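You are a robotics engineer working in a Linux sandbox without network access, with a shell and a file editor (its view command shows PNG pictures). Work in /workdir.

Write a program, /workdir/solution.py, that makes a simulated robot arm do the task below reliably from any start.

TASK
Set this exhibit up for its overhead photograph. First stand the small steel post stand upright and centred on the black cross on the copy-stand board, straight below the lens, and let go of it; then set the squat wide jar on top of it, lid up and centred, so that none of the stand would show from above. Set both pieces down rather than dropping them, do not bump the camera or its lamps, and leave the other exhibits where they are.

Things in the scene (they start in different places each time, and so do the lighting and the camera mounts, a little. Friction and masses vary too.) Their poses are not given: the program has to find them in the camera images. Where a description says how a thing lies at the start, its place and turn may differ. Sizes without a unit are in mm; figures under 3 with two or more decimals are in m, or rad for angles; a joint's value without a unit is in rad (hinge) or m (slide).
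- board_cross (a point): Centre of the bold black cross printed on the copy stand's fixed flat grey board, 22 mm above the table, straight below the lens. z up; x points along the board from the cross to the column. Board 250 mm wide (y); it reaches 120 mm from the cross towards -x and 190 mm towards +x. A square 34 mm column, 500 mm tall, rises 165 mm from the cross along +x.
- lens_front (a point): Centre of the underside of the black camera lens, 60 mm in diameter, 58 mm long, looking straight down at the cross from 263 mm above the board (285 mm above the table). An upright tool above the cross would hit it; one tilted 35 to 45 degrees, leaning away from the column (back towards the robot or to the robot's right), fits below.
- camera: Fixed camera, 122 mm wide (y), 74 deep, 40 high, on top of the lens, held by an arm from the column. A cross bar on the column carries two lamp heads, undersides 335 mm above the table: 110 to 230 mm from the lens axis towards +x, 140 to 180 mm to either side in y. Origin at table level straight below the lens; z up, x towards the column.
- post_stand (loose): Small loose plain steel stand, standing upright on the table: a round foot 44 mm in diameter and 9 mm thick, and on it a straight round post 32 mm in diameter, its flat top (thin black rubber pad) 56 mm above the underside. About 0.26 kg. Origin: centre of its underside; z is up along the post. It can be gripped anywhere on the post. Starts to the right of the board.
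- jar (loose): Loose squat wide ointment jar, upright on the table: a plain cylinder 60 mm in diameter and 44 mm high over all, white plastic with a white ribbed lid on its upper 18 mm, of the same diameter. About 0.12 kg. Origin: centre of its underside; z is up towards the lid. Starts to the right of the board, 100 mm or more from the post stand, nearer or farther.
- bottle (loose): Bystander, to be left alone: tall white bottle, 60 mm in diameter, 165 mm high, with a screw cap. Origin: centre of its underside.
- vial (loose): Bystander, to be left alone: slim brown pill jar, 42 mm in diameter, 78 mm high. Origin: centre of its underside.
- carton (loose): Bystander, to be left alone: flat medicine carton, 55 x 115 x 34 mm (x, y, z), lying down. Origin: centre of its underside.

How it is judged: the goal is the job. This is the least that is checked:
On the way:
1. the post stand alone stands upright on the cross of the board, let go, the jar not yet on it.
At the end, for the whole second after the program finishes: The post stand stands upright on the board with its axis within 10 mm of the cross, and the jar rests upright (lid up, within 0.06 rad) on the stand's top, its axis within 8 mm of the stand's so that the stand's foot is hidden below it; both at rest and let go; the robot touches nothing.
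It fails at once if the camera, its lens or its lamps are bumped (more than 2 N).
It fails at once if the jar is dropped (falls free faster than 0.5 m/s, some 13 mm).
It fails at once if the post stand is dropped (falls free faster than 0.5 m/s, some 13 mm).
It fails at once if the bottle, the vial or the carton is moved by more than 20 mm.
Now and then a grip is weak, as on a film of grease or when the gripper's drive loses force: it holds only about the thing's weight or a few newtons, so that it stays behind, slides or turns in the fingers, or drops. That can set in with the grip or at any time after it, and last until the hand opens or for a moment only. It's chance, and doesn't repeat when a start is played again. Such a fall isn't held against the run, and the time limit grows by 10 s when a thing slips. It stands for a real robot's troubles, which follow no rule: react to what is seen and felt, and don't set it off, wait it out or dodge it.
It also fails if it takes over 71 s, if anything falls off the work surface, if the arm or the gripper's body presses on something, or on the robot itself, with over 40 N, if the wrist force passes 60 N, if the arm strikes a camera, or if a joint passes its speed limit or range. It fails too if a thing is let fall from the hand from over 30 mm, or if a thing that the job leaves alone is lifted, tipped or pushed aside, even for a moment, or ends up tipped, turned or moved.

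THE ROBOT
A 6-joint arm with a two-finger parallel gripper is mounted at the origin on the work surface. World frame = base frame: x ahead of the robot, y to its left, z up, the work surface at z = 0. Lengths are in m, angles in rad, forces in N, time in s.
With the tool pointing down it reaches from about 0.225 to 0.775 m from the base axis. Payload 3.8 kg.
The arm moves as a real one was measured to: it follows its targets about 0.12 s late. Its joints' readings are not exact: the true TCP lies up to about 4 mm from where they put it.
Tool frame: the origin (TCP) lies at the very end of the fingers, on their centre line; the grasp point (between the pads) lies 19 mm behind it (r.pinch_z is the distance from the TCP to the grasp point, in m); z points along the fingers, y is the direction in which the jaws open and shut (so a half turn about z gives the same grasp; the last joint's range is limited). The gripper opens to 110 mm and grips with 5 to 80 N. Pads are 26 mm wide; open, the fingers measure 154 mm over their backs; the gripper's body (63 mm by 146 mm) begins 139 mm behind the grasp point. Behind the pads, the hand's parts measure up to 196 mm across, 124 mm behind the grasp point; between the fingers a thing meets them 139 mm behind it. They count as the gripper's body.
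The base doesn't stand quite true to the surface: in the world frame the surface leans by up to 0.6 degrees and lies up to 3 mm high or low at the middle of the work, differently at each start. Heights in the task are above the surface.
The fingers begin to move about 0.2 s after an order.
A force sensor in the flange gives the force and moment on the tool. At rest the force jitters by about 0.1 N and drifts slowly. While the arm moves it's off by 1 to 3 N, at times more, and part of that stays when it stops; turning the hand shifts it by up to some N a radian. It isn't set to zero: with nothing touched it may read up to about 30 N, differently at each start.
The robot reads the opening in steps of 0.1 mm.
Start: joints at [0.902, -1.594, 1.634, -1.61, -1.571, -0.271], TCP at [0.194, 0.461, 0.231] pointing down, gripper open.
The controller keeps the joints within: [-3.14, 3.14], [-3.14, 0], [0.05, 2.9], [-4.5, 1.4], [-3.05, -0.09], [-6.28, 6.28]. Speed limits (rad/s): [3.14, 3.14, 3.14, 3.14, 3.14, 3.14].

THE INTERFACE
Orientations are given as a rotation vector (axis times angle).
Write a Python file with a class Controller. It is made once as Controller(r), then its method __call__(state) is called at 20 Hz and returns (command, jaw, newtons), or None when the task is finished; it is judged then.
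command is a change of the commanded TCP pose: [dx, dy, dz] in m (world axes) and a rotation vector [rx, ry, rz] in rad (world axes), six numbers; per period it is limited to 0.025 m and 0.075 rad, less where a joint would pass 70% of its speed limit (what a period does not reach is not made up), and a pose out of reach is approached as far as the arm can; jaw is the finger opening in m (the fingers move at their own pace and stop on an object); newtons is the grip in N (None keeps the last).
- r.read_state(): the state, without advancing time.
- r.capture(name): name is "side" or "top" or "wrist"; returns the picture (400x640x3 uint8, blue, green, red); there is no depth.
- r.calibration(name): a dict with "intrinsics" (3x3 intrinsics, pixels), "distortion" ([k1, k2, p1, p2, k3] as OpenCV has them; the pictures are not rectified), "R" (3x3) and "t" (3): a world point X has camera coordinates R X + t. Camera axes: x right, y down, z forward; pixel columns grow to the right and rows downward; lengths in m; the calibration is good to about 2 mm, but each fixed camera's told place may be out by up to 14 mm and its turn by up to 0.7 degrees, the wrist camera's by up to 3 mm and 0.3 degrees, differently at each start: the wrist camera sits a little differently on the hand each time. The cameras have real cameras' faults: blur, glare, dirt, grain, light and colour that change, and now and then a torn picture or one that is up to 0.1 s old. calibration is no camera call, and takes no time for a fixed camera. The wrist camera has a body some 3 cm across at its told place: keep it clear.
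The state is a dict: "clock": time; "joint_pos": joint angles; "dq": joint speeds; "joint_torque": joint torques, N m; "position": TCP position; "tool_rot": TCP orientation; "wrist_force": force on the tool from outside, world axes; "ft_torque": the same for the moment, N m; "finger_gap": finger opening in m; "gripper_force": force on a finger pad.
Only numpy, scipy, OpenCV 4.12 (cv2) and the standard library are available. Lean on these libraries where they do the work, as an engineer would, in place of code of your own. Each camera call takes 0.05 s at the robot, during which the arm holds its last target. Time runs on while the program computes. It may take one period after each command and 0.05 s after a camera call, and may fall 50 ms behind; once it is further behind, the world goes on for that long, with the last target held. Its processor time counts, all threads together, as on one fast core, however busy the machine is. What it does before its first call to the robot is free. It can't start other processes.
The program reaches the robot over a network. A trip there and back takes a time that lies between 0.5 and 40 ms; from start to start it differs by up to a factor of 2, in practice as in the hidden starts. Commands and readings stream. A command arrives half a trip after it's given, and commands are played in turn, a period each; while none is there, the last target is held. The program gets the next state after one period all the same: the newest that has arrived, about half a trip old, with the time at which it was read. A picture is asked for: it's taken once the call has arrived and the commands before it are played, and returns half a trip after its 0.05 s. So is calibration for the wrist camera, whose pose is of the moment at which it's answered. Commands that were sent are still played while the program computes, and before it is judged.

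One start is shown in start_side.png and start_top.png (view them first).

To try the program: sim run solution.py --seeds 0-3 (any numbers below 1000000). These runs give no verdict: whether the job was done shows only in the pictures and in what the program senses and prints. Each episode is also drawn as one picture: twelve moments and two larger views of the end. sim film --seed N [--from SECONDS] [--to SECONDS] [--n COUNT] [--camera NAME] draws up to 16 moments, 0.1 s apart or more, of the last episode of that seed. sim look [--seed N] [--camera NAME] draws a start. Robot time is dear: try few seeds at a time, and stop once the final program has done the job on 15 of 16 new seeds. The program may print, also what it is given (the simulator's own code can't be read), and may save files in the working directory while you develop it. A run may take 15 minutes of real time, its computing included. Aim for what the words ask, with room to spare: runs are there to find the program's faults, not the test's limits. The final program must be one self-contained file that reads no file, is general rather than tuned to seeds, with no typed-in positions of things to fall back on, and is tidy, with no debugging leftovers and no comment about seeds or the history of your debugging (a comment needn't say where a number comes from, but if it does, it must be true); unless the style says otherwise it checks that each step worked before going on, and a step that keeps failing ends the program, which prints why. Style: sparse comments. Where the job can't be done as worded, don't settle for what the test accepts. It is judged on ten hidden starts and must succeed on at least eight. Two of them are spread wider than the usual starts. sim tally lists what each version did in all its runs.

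View /workdir/start_side.png

View /workdir/start_top.png

```bash
cd /workdir; ls -la; sim --help; sim run --help; sim look --help; sim film --help; nproc; python3 -V
```

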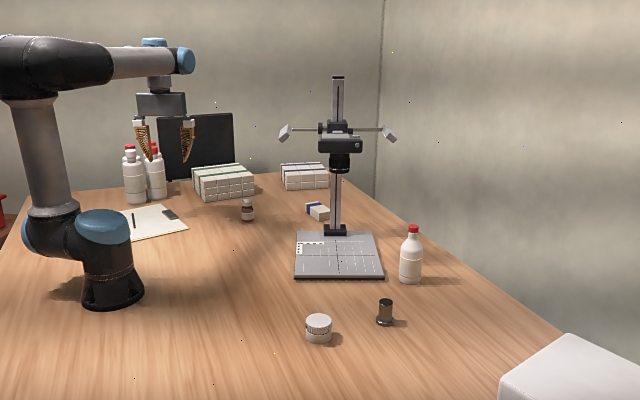

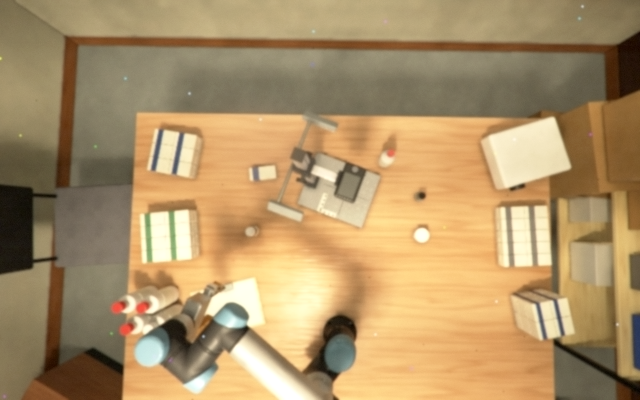

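```text
total 608
drwxr-xr-x  3 agent agent   4096 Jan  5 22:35 .
drwxr-xr-x 23 root  root    4096 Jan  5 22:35 ..
drwxr-xr-x  2 agent agent   4096 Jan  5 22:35 pics
-rw-r--r--  1 agent agent 293017 Jan  1  1970 start_side.png
-rw-r--r--  1 agent agent 311644 Jan  1  1970 start_top.png
usage: sim [-h] {run,look,film,tally} ...

positional arguments:
  {run,look,film,tally}

options:
  -h, --help            show this help message and exit
usage: sim run [-h] [--seeds SEEDS] [--film] program

positional arguments:
  program

options:
  -h, --help     show this help message and exit
  --seeds SEEDS
  --film
usage: sim look [-h] [--seed SEED] [--camera CAMERA]

options:
  -h, --help       show this help message and exit
  --seed SEED
  --camera CAMERA
usage: sim film [-h] [--seed SEED] [--from START] [--to STOP] [--n N]
                [--camera CAMERA]

options:
  -h, --help       show this help message and exit
  --seed SEED
  --from START
  --to STOP
  --n N
  --camera CAMERA
4
Python 3.13.15
```

```bash
cd /workdir; for s in 1 2 3 4 5 6; do sim look --seed $s; done; sim look --seed 1 --camera wrist; ls pics; sim tally; python3 -c "import cv2,scipy,matplotlib;print(cv2.__version__)"
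```

```text
picture: /workdir/pics/look_1.png
picture: /workdir/pics/look_2.png
picture: /workdir/pics/look_3.png
picture: /workdir/pics/look_4.png
picture: /workdir/pics/look_5.png
picture: /workdir/pics/look_6.png
picture: /workdir/pics/look_7.png
look_1.png
look_2.png
look_3.png
look_4.png
look_5.png
look_6.png
look_7.png
no runs yet
Traceback (most recent call last):
  File "<string>", line 1, in <module>
    import cv2,scipy,matplotlib;print(cv2.__version__)
    ^^^^^^^^^^^^^^^^^^^^^^^^^^^
ModuleNotFoundError: No module named 'matplotlib'
```

```bash
cd /workdir; python3 -c "
import cv2,numpy as np
I=[cv2.imread(f'pics/look_{i}.png') for i in range(1,8)]
print([i.shape for i in I])
"
```

View /workdir/pics/look_1.png

View /workdir/pics/look_7.png

```text
[(400, 640, 3), (400, 640, 3), (400, 640, 3), (400, 640, 3), (400, 640, 3), (400, 640, 3), (400, 640, 3)]
```

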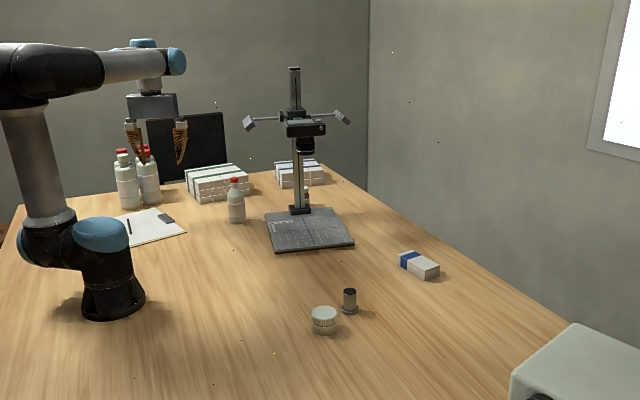

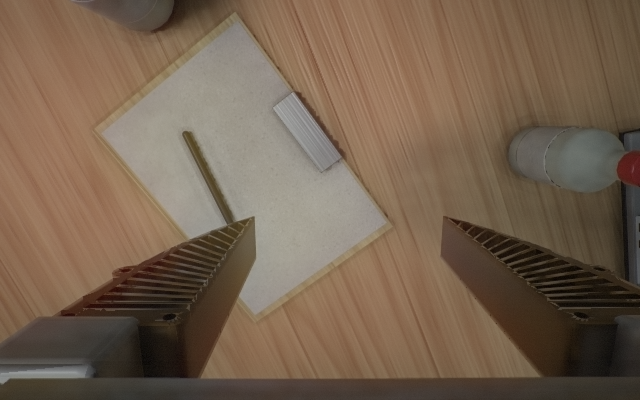

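```bash
cd /workdir; mkdir -p d; cat > probe.py <<'E'
import numpy as np, cv2, pickle, time, os
np.set_printoptions(precision=4,suppress=True)
class Controller:
    def __init__(s,r):
        d={'state':r.read_state()}
        for n in ('side','top','wrist'):
            d[n]=(r.capture(n),r.calibration(n)); print(n,d[n][1])
        print(d['state'],r.pinch_z,[a for a in dir(r) if a[0]!='_'],os.getcwd())
        pickle.dump(d,open('d/p%d.pkl'%(time.time()*1000),'wb'))
    def __call__(s,st): return None
E
sim run probe.py --seeds 0-1; ls d pics
for s in 1 2 3 4 5 6 7 8 9 10 11 12; do sim look --seed $s --camera top; done
```

```text
seed 0: ran (1.53 s)
  peaks (forces smoothed over 0.04 s; joint_speed as a share of its limit): {'wrist_N': 0.02, 'joint_speed': 0.0}
  printed:
    side {'intrinsics': array([[500.2,   0. , 316.6],
           [  0. , 500.2, 198.5],
           [  0. ,   0. ,   1. ]]), 'distortion': array([0.069, 0.   , 0.   , 0.   , 0.   ]), 'R': array([[ 0.9291, -0.3699,  0.0003],
           [-0.1233, -0.3103, -0.9426],
           [ 0.3488,  0.8757, -0.3339]]), 't': array([-0.5341,  0.2479,  1.3067])}
    top {'intrinsics': array([[289.3556,   0.    , 334.2333],
           [  0.    , 289.3556, 202.5889],
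           [  0.    ,   0.    ,   1.    ]]), 'distortion': array([0., 0., 0., 0., 0.]), 'R': array([[-0.013 , -0.9999, -0.0041],
           [-0.9965,  0.0133, -0.0827],
           [ 0.0827,  0.003 , -0.9966]]), 't': array([0.0364, 0.6032, 1.2749])}
    wrist {'intrinsics': array([[389.89,   0.  , 322.25],
           [  0.  , 389.47, 198.93],
           [  0.  ,   0.  ,   1.  ]]), 'distortion': array([-0.055 ,  0.063 , -0.001 ,  0.0001, -0.0207]), 'R': array([[ 0.9221, -0.3868,  0.0003],
           [-0.3785, -0.902 ,  0.2075],
           [-0.08  , -0.1915, -0.9782]]), 't': array([0.0171, 0.461 , 0.56  ])}
    {'clock': 0.0, 'joint_pos': array([ 0.9017, -1.5943,  1.6338, -1.6103, -1.5708, -0.2713]), 'dq': array([ 0.0004, -0.0002, -0.0005, -0.0003, -0.0009, -0.0001]), 'joint_torque': array([ -0.0138, -23.8078, -24.5527,  -2.8127,  -0.0151,   0.0034]), 'position': array([0.1937, 0.461 , 0.2311]), 'tool_rot': array([-1.7387,  2.6166, -0.    ]), 'wrist_force': array([  8.4495,  15.7771, -26.3972]), 'ft_torque': array([ 0.6967, -0.0878,  0.1714]), 'gripper_force': 0.0, 'finger_gap': 0.110432} 0.0189 ['PlanningError', 'calibration', 'capture', 'pinch_z', 'read_state'] /workdir
seed 1: ran (1.53 s)
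  peaks (forces smoothed over 0.04 s; joint_speed as a share of its limit): {'wrist_N': 0.03, 'joint_speed': 0.0}
  printed:
    side {'intrinsics': array([[500.2,   0. , 316.6],
           [  0. , 500.2, 198.5],
           [  0. ,   0. ,   1. ]]), 'distortion': array([0.069, 0.   , 0.   , 0.   , 0.   ]), 'R': array([[ 0.9226, -0.3841, -0.0354],
           [-0.1674, -0.316 , -0.9339],
           [ 0.3475,  0.8675, -0.3558]]), 't': array([-0.5251,  0.2675,  1.3028])}
    top {'intrinsics': array([[289.3556,   0.    , 334.2333],
           [  0.    , 289.3556, 202.5889],
           [  0.    ,   0.    ,   1.    ]]), 'distortion': array([0., 0., 0., 0., 0.]), 'R': array([[-0.0199, -0.9998, -0.0071],
           [-0.9962,  0.0204, -0.0849],
           [ 0.085 ,  0.0054, -0.9964]]), 't': array([0.0653, 0.59  , 1.2875])}
    wrist {'intrinsics': array([[389.89,   0.  , 322.25],
           [  0.  , 389.47, 198.93],
           [  0.  ,   0.  ,   1.  ]]), 'distortion': array([-0.055 ,  0.063 , -0.001 ,  0.0001, -0.0207]), 'R': array([[ 0.9221, -0.3868,  0.0003],
           [-0.3785, -0.902 ,  0.2075],
           [-0.08  , -0.1915, -0.9782]]), 't': array([0.0171, 0.461 , 0.56  ])}
    {'clock': 0.0, 'joint_pos': array([ 0.9017, -1.5943,  1.6338, -1.6103, -1.5708, -0.2713]), 'dq': array([-0.0001,  0.0001, -0.0006, -0.0002,  0.0003,  0.0004]), 'joint_torque': array([ -0.2357, -23.396 , -24.5826,  -2.8371,  -0.0129,   0.0077]), 'position': array([0.1937, 0.461 , 0.2311]), 'tool_rot': array([-1.7387,  2.6166, -0.    ]), 'wrist_force': array([  2.2216, -15.3707,  -6.8158]), 'ft_torque': array([ 0.0177, -0.0774,  0.1928]), 'gripper_force': 0.0, 'finger_gap': 0.110432} 0.0189 ['PlanningError', 'calibration', 'capture', 'pinch_z', 'read_state'] /workdir
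2 run
d:
p1799188576279.pkl
p1799188576824.pkl

pics:
look_1.png
look_2.png
look_3.png
look_4.png
look_5.png
look_6.png
look_7.png
picture: /workdir/pics/look_8.png
picture: /workdir/pics/look_9.png
picture: /workdir/pics/look_10.png
picture: /workdir/pics/look_11.png
picture: /workdir/pics/look_12.png
picture: /workdir/pics/look_13.png
picture: /workdir/pics/look_14.png
picture: /workdir/pics/look_15.png
picture: /workdir/pics/look_16.png
picture: /workdir/pics/look_17.png
picture: /workdir/pics/look_18.png
picture: /workdir/pics/look_19.png
```

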